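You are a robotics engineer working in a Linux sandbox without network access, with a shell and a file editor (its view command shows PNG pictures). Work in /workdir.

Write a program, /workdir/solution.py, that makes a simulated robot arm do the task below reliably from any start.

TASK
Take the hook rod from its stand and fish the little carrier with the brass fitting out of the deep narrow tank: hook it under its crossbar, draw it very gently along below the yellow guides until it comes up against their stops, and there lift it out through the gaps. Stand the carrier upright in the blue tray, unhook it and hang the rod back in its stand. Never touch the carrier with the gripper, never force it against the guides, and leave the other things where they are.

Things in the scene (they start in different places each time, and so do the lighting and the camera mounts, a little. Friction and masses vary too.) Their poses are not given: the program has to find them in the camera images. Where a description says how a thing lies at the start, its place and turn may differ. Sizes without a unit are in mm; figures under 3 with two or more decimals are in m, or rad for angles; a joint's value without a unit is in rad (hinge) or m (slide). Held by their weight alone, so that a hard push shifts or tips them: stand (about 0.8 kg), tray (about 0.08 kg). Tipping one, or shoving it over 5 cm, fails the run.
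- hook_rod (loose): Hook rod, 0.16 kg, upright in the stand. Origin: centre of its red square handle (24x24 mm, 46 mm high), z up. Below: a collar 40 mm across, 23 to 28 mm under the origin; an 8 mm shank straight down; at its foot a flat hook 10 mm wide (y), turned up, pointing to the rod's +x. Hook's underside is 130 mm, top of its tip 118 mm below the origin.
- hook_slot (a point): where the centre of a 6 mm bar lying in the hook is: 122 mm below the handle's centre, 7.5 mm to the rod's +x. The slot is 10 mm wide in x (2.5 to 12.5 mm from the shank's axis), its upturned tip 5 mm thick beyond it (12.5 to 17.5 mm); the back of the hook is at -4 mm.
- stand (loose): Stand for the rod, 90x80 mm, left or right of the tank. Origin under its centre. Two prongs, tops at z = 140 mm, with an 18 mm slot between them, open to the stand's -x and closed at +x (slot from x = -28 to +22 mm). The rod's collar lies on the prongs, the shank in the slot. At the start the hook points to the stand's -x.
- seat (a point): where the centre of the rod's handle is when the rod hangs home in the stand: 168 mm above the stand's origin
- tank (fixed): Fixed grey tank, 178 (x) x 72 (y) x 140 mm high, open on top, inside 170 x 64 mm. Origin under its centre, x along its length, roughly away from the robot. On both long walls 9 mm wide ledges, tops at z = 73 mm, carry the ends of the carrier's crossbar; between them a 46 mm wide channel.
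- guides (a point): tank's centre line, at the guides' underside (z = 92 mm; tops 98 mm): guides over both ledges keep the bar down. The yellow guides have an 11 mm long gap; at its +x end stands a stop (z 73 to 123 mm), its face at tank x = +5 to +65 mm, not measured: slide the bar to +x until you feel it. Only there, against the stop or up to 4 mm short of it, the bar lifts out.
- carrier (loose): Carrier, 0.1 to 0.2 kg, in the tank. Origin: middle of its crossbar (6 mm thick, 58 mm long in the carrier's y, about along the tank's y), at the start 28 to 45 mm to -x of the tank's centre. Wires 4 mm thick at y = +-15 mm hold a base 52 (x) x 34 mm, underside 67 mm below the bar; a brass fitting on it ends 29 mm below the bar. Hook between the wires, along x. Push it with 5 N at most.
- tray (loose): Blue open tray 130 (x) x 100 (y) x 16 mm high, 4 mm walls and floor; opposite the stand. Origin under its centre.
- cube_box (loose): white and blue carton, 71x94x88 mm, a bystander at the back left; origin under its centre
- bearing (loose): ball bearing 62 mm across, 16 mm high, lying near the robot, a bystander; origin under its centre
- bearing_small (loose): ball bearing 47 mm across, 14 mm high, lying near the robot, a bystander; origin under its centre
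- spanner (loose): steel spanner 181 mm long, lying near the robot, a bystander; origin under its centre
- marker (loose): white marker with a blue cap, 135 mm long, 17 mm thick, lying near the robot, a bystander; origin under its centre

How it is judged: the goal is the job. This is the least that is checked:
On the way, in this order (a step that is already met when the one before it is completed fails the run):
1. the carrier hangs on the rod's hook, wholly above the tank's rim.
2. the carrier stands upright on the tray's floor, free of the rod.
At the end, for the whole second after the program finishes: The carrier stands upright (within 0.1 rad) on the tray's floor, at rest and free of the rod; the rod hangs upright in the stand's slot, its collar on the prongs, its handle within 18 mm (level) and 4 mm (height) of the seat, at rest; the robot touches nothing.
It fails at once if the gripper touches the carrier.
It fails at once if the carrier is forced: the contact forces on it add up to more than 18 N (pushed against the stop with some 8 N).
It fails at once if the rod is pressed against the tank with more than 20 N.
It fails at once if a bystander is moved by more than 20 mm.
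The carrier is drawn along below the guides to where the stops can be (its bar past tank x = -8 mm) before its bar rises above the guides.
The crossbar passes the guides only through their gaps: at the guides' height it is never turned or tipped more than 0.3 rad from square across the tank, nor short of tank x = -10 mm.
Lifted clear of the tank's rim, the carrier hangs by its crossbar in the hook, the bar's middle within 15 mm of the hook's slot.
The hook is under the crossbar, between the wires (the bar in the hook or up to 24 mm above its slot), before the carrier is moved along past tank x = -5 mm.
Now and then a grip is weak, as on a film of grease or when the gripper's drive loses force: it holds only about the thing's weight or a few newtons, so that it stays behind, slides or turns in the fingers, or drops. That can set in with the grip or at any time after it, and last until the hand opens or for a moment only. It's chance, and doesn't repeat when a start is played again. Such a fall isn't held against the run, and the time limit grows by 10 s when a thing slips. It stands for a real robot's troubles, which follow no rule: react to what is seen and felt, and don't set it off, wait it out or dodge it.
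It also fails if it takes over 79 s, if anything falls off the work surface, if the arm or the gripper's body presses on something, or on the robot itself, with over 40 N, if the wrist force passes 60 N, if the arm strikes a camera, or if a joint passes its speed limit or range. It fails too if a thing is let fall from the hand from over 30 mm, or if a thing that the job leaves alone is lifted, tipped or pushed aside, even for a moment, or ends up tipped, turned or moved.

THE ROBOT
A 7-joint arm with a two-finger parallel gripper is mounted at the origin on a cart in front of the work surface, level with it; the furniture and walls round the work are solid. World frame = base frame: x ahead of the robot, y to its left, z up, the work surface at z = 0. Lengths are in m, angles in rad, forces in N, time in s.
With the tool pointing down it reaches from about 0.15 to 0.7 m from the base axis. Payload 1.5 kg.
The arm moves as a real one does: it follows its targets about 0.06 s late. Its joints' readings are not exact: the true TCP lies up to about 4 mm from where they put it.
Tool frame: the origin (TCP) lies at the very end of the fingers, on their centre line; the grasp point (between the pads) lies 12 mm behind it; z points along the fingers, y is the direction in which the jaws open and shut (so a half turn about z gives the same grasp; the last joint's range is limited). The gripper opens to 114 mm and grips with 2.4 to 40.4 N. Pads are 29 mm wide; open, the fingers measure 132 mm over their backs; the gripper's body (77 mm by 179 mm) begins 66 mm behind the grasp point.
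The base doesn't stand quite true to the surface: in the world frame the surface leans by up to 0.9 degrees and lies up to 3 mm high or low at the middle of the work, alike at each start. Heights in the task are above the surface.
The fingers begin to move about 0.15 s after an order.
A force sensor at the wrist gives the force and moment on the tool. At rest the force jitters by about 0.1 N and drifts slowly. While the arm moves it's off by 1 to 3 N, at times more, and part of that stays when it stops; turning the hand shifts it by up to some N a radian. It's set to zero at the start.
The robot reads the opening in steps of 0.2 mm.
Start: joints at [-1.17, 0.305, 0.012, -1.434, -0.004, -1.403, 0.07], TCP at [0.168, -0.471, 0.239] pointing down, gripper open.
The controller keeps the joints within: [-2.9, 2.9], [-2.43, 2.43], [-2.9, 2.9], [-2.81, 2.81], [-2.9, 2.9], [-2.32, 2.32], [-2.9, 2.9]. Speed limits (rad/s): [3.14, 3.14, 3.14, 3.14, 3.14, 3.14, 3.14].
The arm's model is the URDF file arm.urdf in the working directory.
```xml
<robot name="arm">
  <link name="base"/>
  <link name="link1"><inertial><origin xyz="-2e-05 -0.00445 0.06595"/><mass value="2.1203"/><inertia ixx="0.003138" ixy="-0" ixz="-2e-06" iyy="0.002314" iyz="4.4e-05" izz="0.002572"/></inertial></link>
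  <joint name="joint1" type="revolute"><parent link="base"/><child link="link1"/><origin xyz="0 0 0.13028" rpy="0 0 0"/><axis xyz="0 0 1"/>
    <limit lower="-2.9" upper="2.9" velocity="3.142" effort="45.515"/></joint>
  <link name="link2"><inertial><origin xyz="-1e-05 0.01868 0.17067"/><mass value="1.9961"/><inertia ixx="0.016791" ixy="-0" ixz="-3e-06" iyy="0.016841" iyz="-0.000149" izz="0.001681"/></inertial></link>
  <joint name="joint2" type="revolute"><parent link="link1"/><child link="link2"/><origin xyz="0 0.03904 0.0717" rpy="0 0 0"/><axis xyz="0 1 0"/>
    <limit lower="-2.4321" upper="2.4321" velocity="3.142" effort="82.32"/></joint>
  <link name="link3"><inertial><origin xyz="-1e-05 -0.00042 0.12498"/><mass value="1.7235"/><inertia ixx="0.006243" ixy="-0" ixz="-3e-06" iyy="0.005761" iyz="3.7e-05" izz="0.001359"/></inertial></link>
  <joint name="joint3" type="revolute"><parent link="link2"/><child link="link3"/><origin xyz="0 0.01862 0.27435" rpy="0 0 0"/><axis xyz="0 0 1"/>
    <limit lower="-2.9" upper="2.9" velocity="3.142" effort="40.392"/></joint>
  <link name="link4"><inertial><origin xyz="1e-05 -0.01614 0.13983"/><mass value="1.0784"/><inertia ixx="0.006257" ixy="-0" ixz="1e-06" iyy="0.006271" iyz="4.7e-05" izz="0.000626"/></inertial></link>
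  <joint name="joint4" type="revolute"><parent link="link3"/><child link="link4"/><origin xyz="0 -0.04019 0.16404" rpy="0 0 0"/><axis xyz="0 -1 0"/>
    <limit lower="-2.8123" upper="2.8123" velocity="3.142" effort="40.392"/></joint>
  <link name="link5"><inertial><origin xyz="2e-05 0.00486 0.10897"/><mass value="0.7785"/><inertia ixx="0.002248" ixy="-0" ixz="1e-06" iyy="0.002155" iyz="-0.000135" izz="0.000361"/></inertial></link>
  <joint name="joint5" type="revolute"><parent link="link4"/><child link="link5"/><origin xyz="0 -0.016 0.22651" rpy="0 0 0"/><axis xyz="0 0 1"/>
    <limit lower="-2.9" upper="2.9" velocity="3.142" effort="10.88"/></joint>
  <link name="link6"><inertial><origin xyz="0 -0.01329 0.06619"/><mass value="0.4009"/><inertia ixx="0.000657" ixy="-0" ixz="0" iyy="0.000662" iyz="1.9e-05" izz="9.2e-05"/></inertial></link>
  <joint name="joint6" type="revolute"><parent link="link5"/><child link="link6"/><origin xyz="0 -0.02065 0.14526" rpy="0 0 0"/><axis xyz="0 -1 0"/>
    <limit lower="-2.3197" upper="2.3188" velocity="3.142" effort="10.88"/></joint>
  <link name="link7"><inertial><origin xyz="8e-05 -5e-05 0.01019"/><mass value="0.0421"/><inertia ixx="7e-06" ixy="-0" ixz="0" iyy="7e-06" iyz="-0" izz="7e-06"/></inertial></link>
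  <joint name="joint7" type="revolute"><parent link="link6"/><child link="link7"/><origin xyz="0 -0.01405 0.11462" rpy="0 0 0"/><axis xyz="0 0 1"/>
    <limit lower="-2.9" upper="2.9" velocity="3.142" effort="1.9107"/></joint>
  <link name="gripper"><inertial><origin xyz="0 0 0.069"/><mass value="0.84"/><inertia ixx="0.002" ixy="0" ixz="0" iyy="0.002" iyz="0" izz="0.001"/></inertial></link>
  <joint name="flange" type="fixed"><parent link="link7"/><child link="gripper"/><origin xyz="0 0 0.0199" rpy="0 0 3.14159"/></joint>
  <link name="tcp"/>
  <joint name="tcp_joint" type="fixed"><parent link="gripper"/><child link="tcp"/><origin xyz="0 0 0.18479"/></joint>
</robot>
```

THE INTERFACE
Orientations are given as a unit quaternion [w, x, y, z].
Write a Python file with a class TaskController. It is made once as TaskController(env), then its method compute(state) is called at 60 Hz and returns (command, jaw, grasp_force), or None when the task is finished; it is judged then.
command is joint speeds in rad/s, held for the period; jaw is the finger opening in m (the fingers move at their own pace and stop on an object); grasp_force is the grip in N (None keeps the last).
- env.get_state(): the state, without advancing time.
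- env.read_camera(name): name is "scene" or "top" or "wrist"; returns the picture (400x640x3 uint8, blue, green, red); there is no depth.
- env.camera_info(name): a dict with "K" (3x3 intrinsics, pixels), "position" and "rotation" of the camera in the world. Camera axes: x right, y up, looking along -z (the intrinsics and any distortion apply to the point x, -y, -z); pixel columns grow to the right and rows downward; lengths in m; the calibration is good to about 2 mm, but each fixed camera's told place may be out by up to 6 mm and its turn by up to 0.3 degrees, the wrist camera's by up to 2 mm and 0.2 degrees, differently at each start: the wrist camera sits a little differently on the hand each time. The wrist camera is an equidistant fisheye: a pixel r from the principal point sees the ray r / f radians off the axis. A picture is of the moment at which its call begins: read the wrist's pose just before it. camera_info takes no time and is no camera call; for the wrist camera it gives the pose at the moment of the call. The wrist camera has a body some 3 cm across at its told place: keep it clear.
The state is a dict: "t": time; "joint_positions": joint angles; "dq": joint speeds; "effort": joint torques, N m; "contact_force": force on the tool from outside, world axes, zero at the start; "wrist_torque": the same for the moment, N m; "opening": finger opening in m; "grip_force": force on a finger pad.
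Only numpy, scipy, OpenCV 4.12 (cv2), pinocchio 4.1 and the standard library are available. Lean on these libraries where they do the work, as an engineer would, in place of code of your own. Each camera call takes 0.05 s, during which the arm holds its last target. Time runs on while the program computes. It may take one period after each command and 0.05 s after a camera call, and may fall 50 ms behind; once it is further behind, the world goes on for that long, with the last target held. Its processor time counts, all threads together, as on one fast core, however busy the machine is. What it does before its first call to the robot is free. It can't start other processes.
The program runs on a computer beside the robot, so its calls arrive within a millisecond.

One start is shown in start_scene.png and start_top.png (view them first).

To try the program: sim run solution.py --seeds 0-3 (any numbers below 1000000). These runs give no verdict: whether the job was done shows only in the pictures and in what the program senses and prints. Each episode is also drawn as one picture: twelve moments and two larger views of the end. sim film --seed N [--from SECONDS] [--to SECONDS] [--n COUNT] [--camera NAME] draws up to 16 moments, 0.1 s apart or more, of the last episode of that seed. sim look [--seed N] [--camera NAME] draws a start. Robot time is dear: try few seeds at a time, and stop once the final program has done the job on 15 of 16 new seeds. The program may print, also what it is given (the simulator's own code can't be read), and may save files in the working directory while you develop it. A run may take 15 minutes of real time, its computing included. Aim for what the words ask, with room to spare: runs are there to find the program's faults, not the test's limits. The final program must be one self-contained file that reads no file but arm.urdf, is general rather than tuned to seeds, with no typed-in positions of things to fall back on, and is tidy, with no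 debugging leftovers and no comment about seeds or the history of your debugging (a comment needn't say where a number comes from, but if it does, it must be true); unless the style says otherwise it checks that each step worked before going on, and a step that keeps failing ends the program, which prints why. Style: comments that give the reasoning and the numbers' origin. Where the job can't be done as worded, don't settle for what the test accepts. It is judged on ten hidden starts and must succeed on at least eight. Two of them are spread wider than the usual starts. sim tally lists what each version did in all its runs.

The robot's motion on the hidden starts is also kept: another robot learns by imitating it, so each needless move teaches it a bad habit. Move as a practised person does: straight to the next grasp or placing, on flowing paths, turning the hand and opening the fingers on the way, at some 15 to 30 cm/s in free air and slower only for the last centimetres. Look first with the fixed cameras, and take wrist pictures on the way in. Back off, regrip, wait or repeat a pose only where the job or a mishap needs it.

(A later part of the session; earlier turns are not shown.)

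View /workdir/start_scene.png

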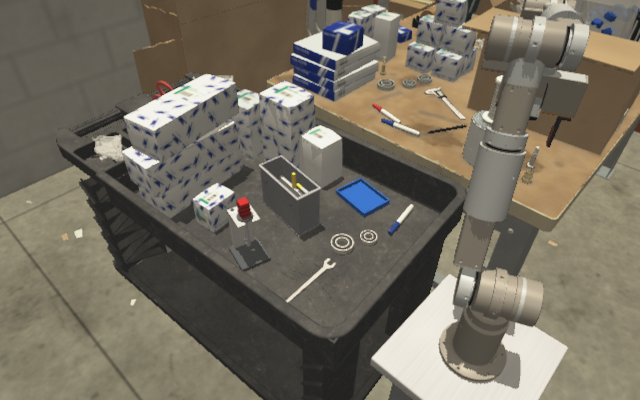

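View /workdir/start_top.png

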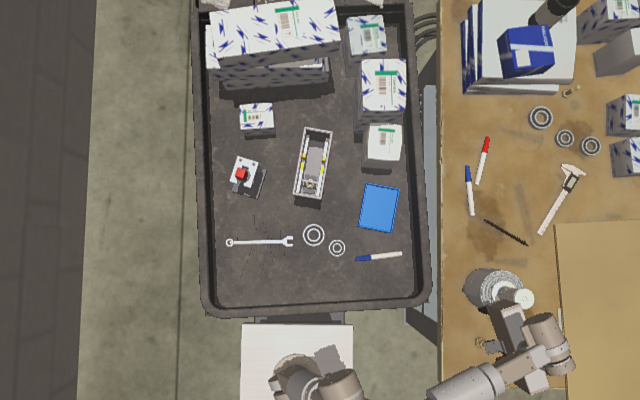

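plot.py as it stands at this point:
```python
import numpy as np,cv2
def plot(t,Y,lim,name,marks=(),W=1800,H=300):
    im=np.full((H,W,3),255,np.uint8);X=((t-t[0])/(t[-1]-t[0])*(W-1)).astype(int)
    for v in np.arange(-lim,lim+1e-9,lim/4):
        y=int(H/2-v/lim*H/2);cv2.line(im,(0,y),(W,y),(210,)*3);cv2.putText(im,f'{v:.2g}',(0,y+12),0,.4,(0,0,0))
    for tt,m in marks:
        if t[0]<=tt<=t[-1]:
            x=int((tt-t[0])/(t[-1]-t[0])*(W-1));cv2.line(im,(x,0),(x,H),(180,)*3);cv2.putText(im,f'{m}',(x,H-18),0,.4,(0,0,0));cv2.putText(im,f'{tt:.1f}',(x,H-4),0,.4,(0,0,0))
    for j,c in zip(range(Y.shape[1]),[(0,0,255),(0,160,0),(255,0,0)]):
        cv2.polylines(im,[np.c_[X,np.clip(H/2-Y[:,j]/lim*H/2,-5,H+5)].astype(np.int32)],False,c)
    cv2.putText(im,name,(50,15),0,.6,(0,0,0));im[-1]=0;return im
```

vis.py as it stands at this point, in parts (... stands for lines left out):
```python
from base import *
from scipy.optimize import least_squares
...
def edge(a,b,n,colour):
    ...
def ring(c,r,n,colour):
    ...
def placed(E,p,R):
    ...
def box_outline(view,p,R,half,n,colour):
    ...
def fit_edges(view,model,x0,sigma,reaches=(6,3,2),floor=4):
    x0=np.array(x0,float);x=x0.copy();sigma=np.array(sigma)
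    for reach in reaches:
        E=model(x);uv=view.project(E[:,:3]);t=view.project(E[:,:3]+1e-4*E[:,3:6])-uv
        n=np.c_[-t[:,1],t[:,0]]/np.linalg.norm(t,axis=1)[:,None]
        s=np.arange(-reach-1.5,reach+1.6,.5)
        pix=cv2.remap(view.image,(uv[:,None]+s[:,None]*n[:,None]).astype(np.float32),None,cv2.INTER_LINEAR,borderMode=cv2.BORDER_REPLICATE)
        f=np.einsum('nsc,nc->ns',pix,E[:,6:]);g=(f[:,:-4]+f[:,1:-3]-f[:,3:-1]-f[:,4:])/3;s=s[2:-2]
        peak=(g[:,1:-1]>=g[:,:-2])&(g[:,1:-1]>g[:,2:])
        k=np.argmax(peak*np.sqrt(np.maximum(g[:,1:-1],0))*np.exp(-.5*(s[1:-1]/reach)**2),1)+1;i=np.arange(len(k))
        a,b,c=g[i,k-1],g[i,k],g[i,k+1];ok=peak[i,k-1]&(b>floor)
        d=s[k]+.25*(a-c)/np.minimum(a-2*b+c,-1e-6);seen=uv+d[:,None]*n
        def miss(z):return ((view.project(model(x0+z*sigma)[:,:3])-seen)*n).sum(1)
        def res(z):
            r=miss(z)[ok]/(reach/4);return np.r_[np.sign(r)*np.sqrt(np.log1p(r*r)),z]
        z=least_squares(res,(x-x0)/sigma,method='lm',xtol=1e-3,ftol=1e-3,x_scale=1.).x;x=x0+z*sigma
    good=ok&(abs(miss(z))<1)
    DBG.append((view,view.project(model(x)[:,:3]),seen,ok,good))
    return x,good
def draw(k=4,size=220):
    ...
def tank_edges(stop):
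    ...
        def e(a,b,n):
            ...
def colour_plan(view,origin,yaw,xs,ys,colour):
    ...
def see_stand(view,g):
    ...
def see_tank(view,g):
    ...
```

```bash
cd /workdir; cat > solution.py <<'E'
"""Fish the carrier out of the tank with the hook rod and stand it in the tray."""
from collections import deque

import cv2
import numpy as np
import pinocchio as pin
from scipy.optimize import least_squares
from scipy.spatial.transform import Rotation

cv2.setNumThreads(1)

DT = 1 / 60
LAG = 0.06
START = np.array([-1.17, 0.305, 0.012, -1.434, -0.004, -1.403, 0.07])
DOWN = np.diag([1.0, -1.0, -1.0])
UP = np.array([0.0, 0.0, 1.0])
LEAN = pin.exp3(np.array([0.0, 0.0, 0.0]))

SLOT = np.array([0.0075, 0.0, -0.122])
SEAT_Z = 0.168
BAR_Z = 0.076
GRIP_DEPTH = 0.018
GRIP_FORCE = 40.0
JAW_OPEN = 0.06
OVER_RIM = 0.173

RED = np.array([-0.5, -0.5, 1.0])
YELLOW = np.array([-1.0, 0.5, 0.5])
BRIGHT = np.ones(3) / 3
DARK = -BRIGHT


class Mishap(Exception):
    """A step did not work."""


def rot_z(angle):
    return pin.rpy.rpyToMatrix(0.0, 0.0, float(angle))


def rot_y(angle):
    return pin.rpy.rpyToMatrix(0.0, float(angle), 0.0)


def at(frame, x=0.0, y=0.0, z=0.0):
    """The point (x, y, z) of an upright thing whose frame is (x, y, z, yaw)."""
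    return frame[:3] + rot_z(frame[3]) @ [x, y, z]


def local(frame, point):
    return (point - frame[:3]) @ rot_z(frame[3])


class View:
    def __init__(self, info, image, fisheye):
        K = np.asarray(info["K"])
        self.image, self.fisheye, self.f, self.centre = image, fisheye, K[0, 0], K[:2, 2]
        self.p = LEAN.T @ info["position"]
        self.R = LEAN.T @ Rotation.from_quat(np.roll(info["rotation"], -1)).as_matrix() @ DOWN

    def project(self, points):
        c = (points - self.p) @ self.R
        if self.fisheye:
            r = np.maximum(np.hypot(c[..., 0], c[..., 1]), 1e-9)
            scale = np.arctan2(r, c[..., 2]) / r
        else:
            scale = 1 / c[..., 2]
        return self.centre + self.f * c[..., :2] * scale[..., None]

    def sample(self, pixels):
        return cv2.remap(self.image, pixels.astype(np.float32), None, cv2.INTER_LINEAR,
                         borderMode=cv2.BORDER_REPLICATE).astype(np.float32)

    def plan(self, frame, z, xs, ys):
        x, y = np.meshgrid(xs, ys, indexing="ij")
        points = np.stack([x, y, np.full_like(x, z)], -1) @ rot_z(frame[3]).T + frame[:3]
        return self.sample(self.project(points))


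def purity(image, colour):
    return image @ colour.astype(np.float32) / (image.max(-1) + 10)


def largest_blob(mask):
    count, _, stats, centres = cv2.connectedComponentsWithStats(mask.astype(np.uint8))
    if count < 2:
        return 0, np.zeros(2)
    i = 1 + np.argmax(stats[1:, cv2.CC_STAT_AREA])
    return stats[i, cv2.CC_STAT_AREA], centres[i, ::-1]


def best_match(image, template):
    scores = cv2.matchTemplate(image, template.astype(np.float32), cv2.TM_CCOEFF_NORMED)
    _, score, _, (col, row) = cv2.minMaxLoc(scores)
    return score, row, col


def match_outline(view, near, z, shape, half, margin):
    step = 0.002
    x, y = np.meshgrid(*(np.arange(-h, h + 1e-6, step) for h in half), indexing="ij")
    xs, ys = (np.arange(-h - m, h + m + 1e-6, step) for h, m in zip(half, margin))
    template, found = shape(x, y), []
    for yaw in np.arange(-0.9, 0.9, 0.04):
        frame = np.r_[near, 0, yaw]
        score, i, j = best_match(view.plan(frame, z, xs, ys).min(2), template)
        found.append((score, *at(frame, xs[i] + half[0], ys[j] + half[1]), yaw))
    return np.array(max(found)[1:])


def tank_rim(x, y):
    d = np.abs(np.maximum(abs(x) - 0.087, abs(y) - 0.034))
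    return (d < 0.0021) - 0.5 * ((d > 0.003) & (d < 0.0071))


def stand_plate(x, y):
    plate = (x > -0.028) & (x < 0.043) & (abs(y) < 0.029)
    return plate & ~((x < 0.022) & (abs(y) < 0.009)) & (np.hypot(x, y) > 0.02)


def survey(top):
    step = 0.003
    xs, ys = np.arange(0.2, 0.76, step), np.arange(-0.36, 0.34, step)
    world, corner = np.zeros(4), np.array([xs[0], ys[0]])
    area, handle = largest_blob(purity(top.plan(world, 0.185, xs, ys), RED) > 0.45)
    if area * step**2 < 2e-4:
        raise Mishap("the rod's red handle is not in sight")
    b, g, r = cv2.split(top.plan(world, 0.016, xs, ys))
    area, tray = largest_blob((b > 50) & (b > 1.6 * r) & (g > 1.2 * r))
    if area * step**2 < 0.006:
        raise Mishap("the blue tray is not in sight")
    b, g, r = cv2.split(top.plan(world, 0.1, xs, ys))
    guides = np.argwhere((r > 50) & (g > 0.7 * r) & (b < 0.45 * g))
    if len(guides) < 4:
        raise Mishap("the yellow guides are not in sight")
    stand = match_outline(top, corner + step * handle, 0.14, stand_plate, (0.054, 0.044), (0.014, 0.014))
    tank = match_outline(top, corner + step * np.median(guides, 0), 0.14, tank_rim, (0.096, 0.044), (0.06, 0.036))
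    return stand, tank, np.r_[corner + step * tray, 0.0]


def edge(a, b, count, colour):
    a, b = np.array(a, float), np.array(b, float)
    along = np.linspace(0.15, 0.85, count)[:, None]
    return np.c_[a + along * (b - a), np.tile(np.r_[(b - a) / np.linalg.norm(b - a), colour], (count, 1))]


def ring(centre, radius, count, colour):
    a = np.arange(count) * 2 * np.pi / count
    c, s = np.cos(a), np.sin(a)
    return np.c_[centre + radius * np.c_[c, s, 0 * a], -s, c, 0 * a, np.tile(colour, (count, 1))]


def mirrored(*edges):
    half = np.vstack(edges)
    return np.vstack([half, half * [1, -1, 1, -1, 1, -1, 1, 1, 1]])


def placed(edges, origin, rotation):
    return np.c_[edges[:, :3] @ rotation.T + origin, edges[:, 3:6] @ rotation.T, edges[:, 6:]]


STAND = mirrored(
    ring([0.034, 0.018, 0.1405], 0.0035, 12, DARK),
    edge([0.022, 0.009, 0.14], [0.022, 0, 0.14], 3, BRIGHT),
    edge([0.042, 0.029, 0.14], [-0.028, 0.029, 0.14], 10, BRIGHT))

HANDLE = mirrored(
    edge([-0.0115, 0.009, 0.0225], [-0.0115, 0, 0.0225], 5, RED),
    edge([0.010, 0.0117, 0.0225], [-0.010, 0.0117, 0.0225], 8, RED),
    edge([0.0113, 0, -0.0225], [0.0113, 0.009, -0.0225], 4, RED),
    *(edge([0.012, 0, z + 0.0016], [0.012, 0.009, z + 0.0016], 2, RED) for z in (-0.012, 0, 0.012)),
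    *(edge([0.012, 0.009, z - 0.0016], [0.012, 0, z - 0.0016], 2, RED) for z in (-0.012, 0, 0.012)))

CARRIER = mirrored(
    edge([0.012, 0, -0.062], [0.012, 0.007, -0.062], 3, YELLOW),
    edge([0.012, 0.007, -0.062], [0, 0.0139, -0.062], 6, YELLOW),
    edge([0.026, 0, -0.065], [0.026, 0.017, -0.065], 5, DARK),
    edge([0.026, 0.017, -0.063], [0.004, 0.017, -0.063], 5, DARK))


def guide_edges(stop):
    gap = stop - 0.011
    return mirrored(
        edge([gap, 0.032, 0.098], [-0.02, 0.032, 0.098], 12, YELLOW),
        edge([-0.02, 0.023, 0.096], [gap, 0.023, 0.096], 12, YELLOW),
        edge([-0.02, 0.032, 0.098], [-0.02, 0.023, 0.098], 4, YELLOW),
        edge([gap, 0.023, 0.098], [gap, 0.032, 0.098], 4, YELLOW),
        edge([stop + 0.01, 0.032, 0.123], [stop, 0.032, 0.123], 4, YELLOW))


def fit_edges(view, model, guess, spread, reaches=(4, 2)):
    guess, spread = np.array(guess, float), np.array(spread, float)
    change = np.zeros(len(guess))
    for reach in reaches:
        edges = model(guess + change * spread)
        pixels = view.project(edges[:, :3])
        along = view.project(edges[:, :3] + 1e-4 * edges[:, 3:6]) - pixels
        out = np.c_[-along[:, 1], along[:, 0]] / np.linalg.norm(along, axis=1)[:, None]
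        steps = np.arange(-reach - 1.5, reach + 1.6, 0.5)
        strip = view.sample(pixels[:, None] + steps[:, None] * out[:, None])
        level = np.einsum("nsc,nc->ns", strip, edges[:, 6:])
        fall = (level[:, :-4] + level[:, 1:-3] - level[:, 3:-1] - level[:, 4:]) / 3
        before, here, after, steps = fall[:, :-2], fall[:, 1:-1], fall[:, 2:], steps[3:-3]
        peaks = np.where((here >= before) & (here > after) & (here > 3), here, 0)
        best = np.arange(len(edges)), np.argmax(np.sqrt(peaks) * np.exp(-0.5 * (steps / reach) ** 2), 1)
        found = peaks[best] > 0
        curvature = np.minimum((before - 2 * here + after)[best], -1e-6)
        shift = steps[best[1]] + 0.25 * (before - after)[best] / curvature
        seen = pixels + shift[:, None] * out

        def miss(change):
            return ((view.project(model(guess + change * spread)[:, :3]) - seen) * out).sum(1)

        def residuals(change):
            r = miss(change)[found] / (reach / 4)
            return np.r_[np.sign(r) * np.sqrt(np.log1p(r * r)), change]

        change = least_squares(residuals, change, method="lm", x_scale=1.0, xtol=1e-2, ftol=1e-2).x
    return guess + change * spread, np.mean(found & (np.abs(miss(change)) < 1))


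def see_handle(view, near):
    step = 0.001
    span = np.arange(-0.04, 0.04, step)
    area, centre = largest_blob(purity(view.plan(near, 0.17, span, span), RED) > 0.55)
    if area * step**2 < 4e-4:
        return None
    return np.r_[at(near, *(span[0] + step * centre), SEAT_Z), near[3]]


def see_stand(view, near):
    stand, quality = fit_edges(view, lambda s: placed(STAND, s[:3], rot_z(s[3])), near,
                               [0.005, 0.005, 0.004, 0.06], (6, 3, 2))
    if quality < 0.45:
        raise Mishap("the stand cannot be made out")
    return stand


def find_guides(view, near):
    step = 0.001
    xs, ys = np.arange(-50, 90) * step, np.arange(-56, 57) * step
    yellow = np.clip(2.5 * purity(view.plan(near, 0.098, xs, ys), YELLOW), 0, 1)
    ends = np.zeros((22, 73))
    ends[10:, 4:14] = ends[10:, 59:69] = 1
    _, i, j = best_match(yellow[:62], ends)
    run = yellow[i + 14:, j + 7:j + 11].mean(1) + yellow[i + 14:, j + 62:j + 66].mean(1)
    stop = -0.016 + step * np.argmax(run < 1) + 0.011
    return np.r_[at(near, xs[i + 10] + 0.02, ys[j + 36]), near[3]], stop


def see_tank(view, near, stop):
    guides = guide_edges(stop)
    longer = guide_edges(stop + 1e-3) - guides
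    fit, quality = fit_edges(view, lambda t: placed(guides + longer * (t[4] - stop) / 1e-3, t[:3], rot_z(t[3])),
                             np.r_[near, stop], [0.005, 0.005, 0.004, 0.04, 0.004])
    if quality < 0.55:
        raise Mishap("the guides cannot be made out")
    return fit[:4], fit[4]


def see_carrier(view, near, length):
    step = 0.001
    xs, ys = np.arange(-length, length + 0.014, step), np.arange(-0.018, 0.0181, step)
    brass = purity(view.plan(near, -0.062, xs, ys), YELLOW) > 0.15
    rows = np.flatnonzero(brass.sum(1) > 6)
    if len(rows) < 5:
        return None
    guess = at(near, xs[rows[-1]] - 0.012, ys[np.nonzero(brass)[1]].mean())
    fit, quality = fit_edges(view, lambda c: placed(CARRIER, [c[0], c[1], near[2]], rot_z(c[2])),
                             np.r_[guess[:2], near[3]], [0.004, 0.004, 0.08])
    return np.r_[fit[:2], near[2], fit[2]] if quality > 0.35 else None


def see_rod(view, hand, last):
    def model(rod):
        return placed(HANDLE, hand.act(rod[:3]), hand.rotation @ rot_y(rod[3]))

    return fit_edges(view, model, last, [0.004, 0.004, 0.004, 0.03], (5, 3, 2))


class Arm:
    def __init__(self):
        self.model = pin.buildModelFromUrdf("arm.urdf")
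        self.data = self.model.createData()
        self.tcp = self.model.getFrameId("tcp")
        self.q, self.trim = START.copy(), np.zeros(7)
        hand = self.hand(self.q)
        self.pose = np.r_[hand.translation, pin.rpy.matrixToRpy(hand.rotation)]
        self.goal = self.pose.copy()
        self.legs, self.sent = [], deque(maxlen=16)

    def hand(self, q):
        pin.framesForwardKinematics(self.model, self.data, q)
        tool = self.data.oMf[self.tcp]
        return pin.SE3(LEAN.T @ tool.rotation @ DOWN, LEAN.T @ tool.translation)

    def add_leg(self, goal, speed, ramp):
        change = goal - self.goal
        duration = max(np.linalg.norm(change[:3]) / speed, np.linalg.norm(change[3:]) / 1.2, ramp)
        self.legs.append((0.0, duration, ramp, change))
        self.goal = goal.copy()
        return duration

    def nudge(self, shift):
        self.goal[:3] += shift

    def halt(self):
        self.legs, self.goal = [], self.pose.copy()

    def step(self, state):
        def run_up(t, ramp):
            if t >= ramp:
                return t - ramp / 2
            return max(t, 0) / 2 - ramp / (2 * np.pi) * np.sin(np.pi * max(t, 0) / ramp)

        self.legs = [(t + DT, d, r, c) for t, d, r, c in self.legs if t + DT < d + r]
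        self.pose = self.goal.copy()
        for t, duration, ramp, change in self.legs:
            self.pose -= change * (1 - (run_up(t, ramp) - run_up(t - duration, ramp)) / duration)

        rotation, q = pin.rpy.rpyToMatrix(self.pose[3:]), self.q.copy()
        for _ in range(2):
            hand = self.hand(q)
            jacobian = pin.computeFrameJacobian(self.model, self.data, q, self.tcp, pin.LOCAL_WORLD_ALIGNED)
            error = np.r_[LEAN @ (self.pose[:3] - hand.translation),
                          LEAN @ pin.log3(rotation @ hand.rotation.T), 0.0]
            q += np.linalg.lstsq(np.vstack([jacobian, np.eye(7)[2]]), error, rcond=1e-3)[0]
        speed = (q - self.q) / DT
        speed /= max(1.0, np.abs(speed).max() / 2.0)

        now = state["t"]
        self.sent.append(np.r_[now, self.q])
        self.q = self.q + speed * DT
        self.sent.append(np.r_[now + 0.99 * DT, self.q])
        times, *targets = np.transpose(self.sent)
        behind = [np.interp(now - LAG, times, target) for target in targets] - state["joint_positions"]
        trim_speed = 5.0 * np.clip(behind, -0.01, 0.01) - self.trim / 0.4
        self.trim += trim_speed * DT
        return speed + trim_speed


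class TaskController:
    def __init__(self, env):
        self.env, self.arm = env, Arm()
        self.jaw = 0.114
        self.wrench = deque(maxlen=30)
        self.rod = np.array([0.0, 0.0, GRIP_DEPTH, 0.0])
        self.job = self.run()

    def compute(self, state):
        self.state = state
        self.wrench.append(np.r_[state["contact_force"], state["wrist_torque"]])
        try:
            next(self.job)
        except StopIteration:
            return None
        except Mishap as mishap:
            print("Gave up:", mishap)
            return None
        return self.arm.step(self.env.get_state()), self.jaw, GRIP_FORCE

    def look(self, camera="wrist"):
        hand = self.arm.hand(self.env.get_state()["joint_positions"])
        info = self.env.camera_info(camera)
        return View(info, self.env.read_camera(camera), camera == "wrist"), hand

    def felt(self, ticks):
        return np.mean(list(self.wrench)[-ticks:], 0)

    def wait(self, seconds):
        for _ in range(round(seconds / DT)):
            yield

    def settle(self, extra=LAG):
        while self.arm.legs:
            yield
        yield from self.wait(extra)

    def hand_to(self, point, yaw, speed, ramp=0.35, pitch=0.0):
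        yield from self.wait(self.arm.add_leg(np.r_[point, 0.0, pitch, yaw], speed, ramp))

    def rod_pose(self, point, yaw, part):
        pitch = -self.rod[3]
        return np.r_[point - rot_z(yaw) @ (part + rot_y(pitch) @ self.rod[:3]), 0.0, pitch, yaw]

    def slot_to(self, point, yaw, speed, ramp=0.35):
        yield from self.wait(self.arm.add_leg(self.rod_pose(point, yaw, SLOT), speed, ramp))

    def handle_to(self, point, yaw, speed, ramp=0.35):
        yield from self.wait(self.arm.add_leg(self.rod_pose(point, yaw, np.zeros(3)), speed, ramp))

    def slot(self, hand=None):
        hand = hand or self.arm.hand(self.state["joint_positions"])
        return hand.act(self.rod[:3] + rot_y(self.rod[3]) @ SLOT)

    def check_rod(self, view, hand):
        rod, quality = see_rod(view, hand, self.rod)
        if quality < 0.6:
            raise Mishap("the rod is not in the hand")
        self.rod = rod

    def check_hanging(self):
        view, hand = self.look()
        self.check_rod(view, hand)
        expected = np.r_[self.slot(hand), self.arm.pose[5]]
        bar = see_carrier(view, expected, 0.015)
        if bar is None:
            raise Mishap("the carrier does not hang in the hook")
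        return local(expected, bar[:3])

    def run(self):
        self.stand, self.tank, self.tray = survey(self.look("top")[0])
        yield from self.hand_to(self.arm.goal[:3] + [-0.01, 0.11, 0.03], self.arm.goal[5], 0.25, 0.45)
        yield from self.take_rod()
        yield from self.hook_carrier()
        yield from self.draw_to_stop()
        yield from self.lift_out()
        yield from self.stand_in_tray()
        yield from self.hang_rod()

    def take_rod(self):
        self.jaw = JAW_OPEN
        yield from self.hand_to(at(self.stand, z=0.26), self.stand[3], 0.28, 0.45)
        self.arm.add_leg(self.arm.goal - [0, 0, 0.045, 0, 0, 0], 0.15, 0.45)
        yield from self.wait(0.45)
        view, _ = self.look()
        handle = see_handle(view, self.stand)
        if handle is None:
            raise Mishap("the rod is not in the stand")
        stand = see_stand(view, handle - [0, 0, SEAT_Z, 0])
        self.tank[:2] += (stand - self.stand)[:2]
        self.tray[:2] += (stand - self.stand)[:2]
        self.stand = stand
        handle = see_handle(view, stand)
        self.arm.add_leg(np.r_[handle[:2], self.arm.goal[2], 0, 0, stand[3]], 0.1, 0.2)
        yield from self.hand_to(handle[:3] - GRIP_DEPTH * UP, stand[3], 0.13, 0.35)
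        self.jaw = 0.0
        for _ in range(90):
            yield
            if self.state["grip_force"] > 0.5 * GRIP_FORCE and not self.arm.legs:
                break
        yield from self.wait(0.05)
        view, hand = self.look()
        self.check_rod(view, hand)
        self.seat_z = hand.act(self.rod[:3])[2]
        yield from self.handle_to(at(stand, -0.002, 0, SEAT_Z + 0.012), stand[3], 0.06, 0.25)
        self.check_rod(*self.look())
        yield from self.handle_to(at(stand, -0.06, 0, SEAT_Z + 0.055), stand[3], 0.18)
        yield from self.slot_to(at(stand, -0.055, 0, OVER_RIM), stand[3], 0.22)

    def hook_carrier(self):
        yield from self.slot_to(at(self.tank, -0.05, 0, OVER_RIM), self.tank[3], 0.25, 0.4)
        yield from self.wait(0.35)
        view, hand = self.look()
        self.tank, self.stop = see_tank(view, *find_guides(view, self.tank))
        bar = see_carrier(view, np.r_[at(self.tank, -0.037, 0, BAR_Z), self.tank[3]], 0.025)
        if bar is None:
            raise Mishap("the carrier is not in sight")
        self.check_rod(view, hand)
        x, y, _ = local(self.tank, bar[:3])
        yield from self.slot_to(at(self.tank, x - 0.02, y, 0.105), self.tank[3], 0.14, 0.3)
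        yield from self.wait(0.1)
        view, hand = self.look()
        self.tank, self.stop = see_tank(view, self.tank, self.stop)
        bar = see_carrier(view, np.r_[at(self.tank, x, 0, BAR_Z), self.tank[3]], 0.015)
        if bar is None:
            raise Mishap("the carrier is not in sight")
        self.check_rod(view, hand)
        x, y, _ = local(self.tank, bar[:3])
        tank, yaw = self.tank, self.tank[3]
        yield from self.slot_to(at(tank, x - 0.02, y, 0.062), yaw, 0.08, 0.3)
        yield from self.wait(0.1)
        yield from self.slot_to(at(tank, x + 0.002, y, 0.062), yaw, 0.05, 0.25)
        yield from self.wait(0.05)
        yield from self.slot_to(at(tank, x + 0.003, y, 0.082), yaw, 0.05, 0.25)
        self.check_hanging()

    def draw_to_stop(self):
        tank, ahead = self.tank, rot_z(self.tank[3])[:, 0]
        yield from self.slot_to(at(tank, self.stop - 0.009, 0, 0.082), tank[3], 0.04, 0.3)
        self.free = self.felt(20)
        for _ in range(round(0.016 / 0.008 / DT)):
            self.arm.nudge(0.008 * DT * ahead)
            yield
            if len(self.arm.legs) == 0 and self.push() > 1.0:
                return
        raise Mishap("no stop was felt")

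    def push(self):
        side = rot_z(self.tank[3])[:, 1]
        return (self.felt(3) - self.free)[3:] @ side / 0.285

    def lift_out(self):
        tank, ahead = self.tank, rot_z(self.tank[3])[:, 0]
        duration = self.arm.add_leg(self.arm.goal + [0, 0, 0.026, 0, 0, 0], 0.035, 0.25)
        for _ in range(round(duration / DT) + 4):
            self.arm.nudge(np.clip(0.004 * (0.5 - self.push()), -0.008, 0.002) * DT * ahead)
            yield
            if (self.free - self.felt(3))[2] > 4:
                raise Mishap("the bar is caught under the guides")
        yield from self.slot_to(at(tank, self.stop - 0.009, 0, 0.235), tank[3], 0.15, 0.4)
        self.check_hanging()

    def stand_in_tray(self):
        tray = np.r_[self.tray[:2], self.tank[2], self.tank[3]]
        yaw = tray[3]
        yield from self.slot_to(at(tray, z=0.235), yaw, 0.2, 0.7)
        yield from self.wait(0.15)
        yield from self.slot_to(at(tray, z=0.088), yaw, 0.18, 0.5)
        yield from self.wait(0.2)
        self.check_hanging()
        yield from self.slot_to(at(tray, z=0.057), yaw, 0.05, 0.3)
        yield from self.wait(0.1)
        yield from self.slot_to(at(tray, -0.024, 0, 0.057), yaw, 0.06, 0.25)
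        yield from self.wait(0.1)
        yield from self.slot_to(at(tray, -0.028, 0, OVER_RIM), yaw, 0.2, 0.35)
        view, hand = self.look()
        self.check_rod(view, hand)
        if see_carrier(view, np.r_[at(tray, z=0.071), yaw], 0.015) is None:
            raise Mishap("the carrier does not stand in the tray")

    def hang_rod(self):
        stand = self.stand
        yield from self.slot_to(at(stand, -0.06, 0, OVER_RIM), stand[3], 0.28, 0.4)
        yield from self.handle_to(at(stand, -0.06, 0, SEAT_Z + 0.045), stand[3], 0.2, 0.4)
        yield from self.wait(0.15)
        view, hand = self.look()
        self.check_rod(view, hand)
        stand = see_stand(view, stand)
        stand[2] = self.seat_z - SEAT_Z
        self.arm.add_leg(self.rod_pose(at(stand, -0.06, 0, SEAT_Z + 0.045), stand[3], np.zeros(3)), 0.05, 0.15)
        yield from self.handle_to(at(stand, -0.002, 0, SEAT_Z + 0.01), stand[3], 0.1)
        yield from self.handle_to(at(stand, -0.002, 0, SEAT_Z), stand[3], 0.04, 0.3)
        yield from self.settle(0)
        self.jaw = JAW_OPEN
        yield from self.wait(0.3)
        yield from self.hand_to(self.arm.goal[:3] + 0.075 * UP, stand[3], 0.18)
        yield from self.settle()
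        handle = see_handle(self.look()[0], stand)
        if handle is None or np.linalg.norm(handle[:2] - stand[:2]) > 0.012:
            raise Mishap("the rod does not hang in the stand")
E
cat > mkdev.py <<'E'
import sys
src=open('solution.py').read()
extra=open(sys.argv[1]).read() if len(sys.argv)>1 else ''
open('dev.py','w').write(src+'''
import pickle,os,time,traceback
np.set_printoptions(precision=4,suppress=True,linewidth=200)
LOG=dict(log=[],pics=[],fits=[],marks=[],out=[]);NOW=[0]
def note(*a):LOG['out'].append(f'{NOW[0]:.2f} '+' '.join(map(str,a)))
_fit=fit_edges
def fit_edges(view,model,guess,spread,*a,**k):
    r=_fit(view,model,guess,spread,*a,**k);import sys
    n=sys._getframe(1).f_code.co_name
    LOG['fits'].append((len(LOG['pics'])-1,n,view.project(model(r[0])[:,:3]),r));note(n,r[0],round(r[1],2));return r
_TC=TaskController
class TaskController(_TC):
    def look(s,camera='wrist'):
        v,h=_TC.look(s,camera);LOG['pics'].append((s.state['t'],s.where(),camera,dict(v.__dict__),h.homogeneous));return v,h
    def where(s):
        g=s.job;n=[]
        import sys
        f=sys._getframe(2)
        return f.f_code.co_name
    def check_hanging(s,*a,**k):
        r=_TC.check_hanging(s,*a,**k);note('hanging',r);return r
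    def compute(s,st):
        NOW[0]=st['t']
        try:r=_TC.compute(s,st)
        except Exception:traceback.print_exc();print(traceback.format_exc());r=None
        g=s.job;n=[]
        while g is not None and getattr(g,'gi_frame',None):n.append(g.gi_code.co_name);g=g.gi_yieldfrom
        n='/'.join(x for x in n if x not in('run','wait','slot_to','hand_to','handle_to','settle'))
        if not LOG['marks'] or LOG['marks'][-1][1]!=n:LOG['marks'].append((st['t'],n))
        LOG['log'].append((st,s.arm.pose.copy(),s.rod.copy(),s.slot()))
        r=hack(s,st,r)
        if r is None:
            for c in('scene','top'):
                LOG[c]=(s.env.camera_info(c),s.env.read_camera(c))
            LOG['world']={k:getattr(s,k,None) for k in('stand','tank','tray','stop')}
            name='r%05d'%(hash(tuple(LOG['top'][0]['position']))%100000)
            pickle.dump(LOG,open(f'data/{name}.pkl','wb'));print(name)
        return r
def hack(s,st,r):return r
'''+extra)
E
cat > show.py <<'E'
import sys,pickle,numpy as np,cv2
from plot import plot
L=pickle.load(open(f'data/{sys.argv[1]}.pkl','rb'))
if 'q' not in sys.argv:print('\n'.join(L['out']));print([(round(t,2),m) for t,m in L['marks']])
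o=[]
for i,(t,n,c,v,h) in enumerate(L['pics']):
    if c!='wrist':continue
    k=2.25;im=cv2.resize(v['image'][100:330,230:390],None,fx=k,fy=k,interpolation=cv2.INTER_CUBIC)
    for j,nm,uv,r in L['fits']:
        if j==i:
            for p in uv:cv2.circle(im,tuple(((p-[230,100]+.5)*k).astype(int)),1,(0,255,0),-1)
    cv2.putText(im,f'{t:.1f} {n}',(5,20),0,.6,(0,255,255),2);o.append(im)
o=o[-20:] if 'last' in sys.argv else o[:20]
while len(o)%5:o.append(o[0]*0)
cv2.imwrite('t.png',np.vstack([np.hstack(o[i:i+5]) for i in range(0,len(o),5)]))
log=L['log'];t=np.array([l[0]['t'] for l in log]);g=lambda k:np.array([l[0][k] for l in log]);mk=[(a,b.split('/')[-1]) for a,b in L['marks']]
S=np.array([l[3] for l in log]);T=L['world']['tank'];c,s=np.cos(T[3]),np.sin(T[3]);R=np.array([[c,-s,0],[s,c,0],[0,0,1]])
import solution as so
a=so.Arm();X=np.array([a.hand(q).act(np.array([0,0,-.104])) for q in g('joint_positions')])
P=np.array([l[1][:3]+so.pin.rpy.rpyToMatrix(l[1][3:])@[0,0,-.104] for l in log]);Pd=np.c_[tuple(np.interp(t-.06-1/60,t,P[:,j]) for j in range(3))]
cv2.imwrite('w.png',np.vstack([plot(t,g('contact_force')@R,6,'F',mk),plot(t,g('wrist_torque')@R/.285,4,'M/.285',mk),plot(t,(X-Pd)@R*1e3,4,'err',mk),plot(t,np.gradient(X,t,axis=0)@R,.32,'v',mk),plot(t,np.c_[g('grip_force'),g('opening')*400],50,'grip',mk,H=200)]))
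E
python3 mkdev.py; sim run dev.py --seeds 3 | tee out.txt; python3 show.py $(grep -o 'r[0-9]\{5\}' out.txt|head -1)
```

View /workdir/t.png

View /workdir/w.png

```text
seed 3: ran (22.62 s, 0.06 s of it while the program computed)
  peaks (forces smoothed over 0.04 s; joint_speed as a share of its limit): {'wrist_N': 34.39, 'joint_speed': 0.29}
  printed:
    r82511
seed 3 drawn, picture: /workdir/pics/film_11_3.png
1 run
2.21 see_stand [ 0.4406 -0.1846 -0.0001  0.0665] 0.9
3.33 see_rod [-0.0008 -0.0004  0.012   0.0001] 1.0
3.67 see_rod [-0.0009 -0.0003  0.0119  0.0014] 1.0
5.72 see_tank [ 0.5376  0.0056  0.0066 -0.1234  0.0417] 0.85
5.72 see_carrier [ 0.5087  0.0104 -0.102 ] 0.92
5.72 see_rod [-0.0008 -0.0003  0.0119  0.0001] 1.0
6.31 see_tank [ 0.5373  0.0058  0.0043 -0.1297  0.0423] 0.97
6.31 see_carrier [ 0.5086  0.0104 -0.0817] 0.95
6.31 see_rod [-0.0008 -0.0003  0.0121  0.0007] 1.0
7.91 see_rod [-0.001  -0.0003  0.0116  0.0009] 1.0
7.91 see_carrier [ 0.5201  0.0093 -0.0891] 0.92
7.91 hanging [0.0094 0.0002 0.    ]
12.86 see_rod [-0.0012 -0.0002  0.011   0.0225] 0.98
12.86 see_carrier [ 0.5701  0.0021 -0.1337] 1.0
12.86 hanging [-0.0021  0.0004  0.    ]
15.03 see_rod [-0.001  -0.0003  0.0116  0.0227] 1.0
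15.03 see_carrier [ 0.4475  0.1413 -0.1217] 1.0
15.03 hanging [0.0035 0.0002 0.    ]
16.89 see_rod [-0.001  -0.0003  0.0115  0.0221] 1.0
16.89 see_carrier [ 0.442   0.1413 -0.1194] 0.87
18.71 see_rod [-0.0006 -0.0004  0.0124  0.0225] 1.0
18.71 see_stand [ 0.4394 -0.1839  0.0003  0.0675] 0.88
[(0.0, ''), (0.56, 'take_rod'), (4.47, 'hook_carrier'), (7.91, 'draw_to_stop'), (11.19, 'lift_out'), (12.86, 'stand_in_tray'), (16.89, 'hang_rod'), (21.18, '')]
```

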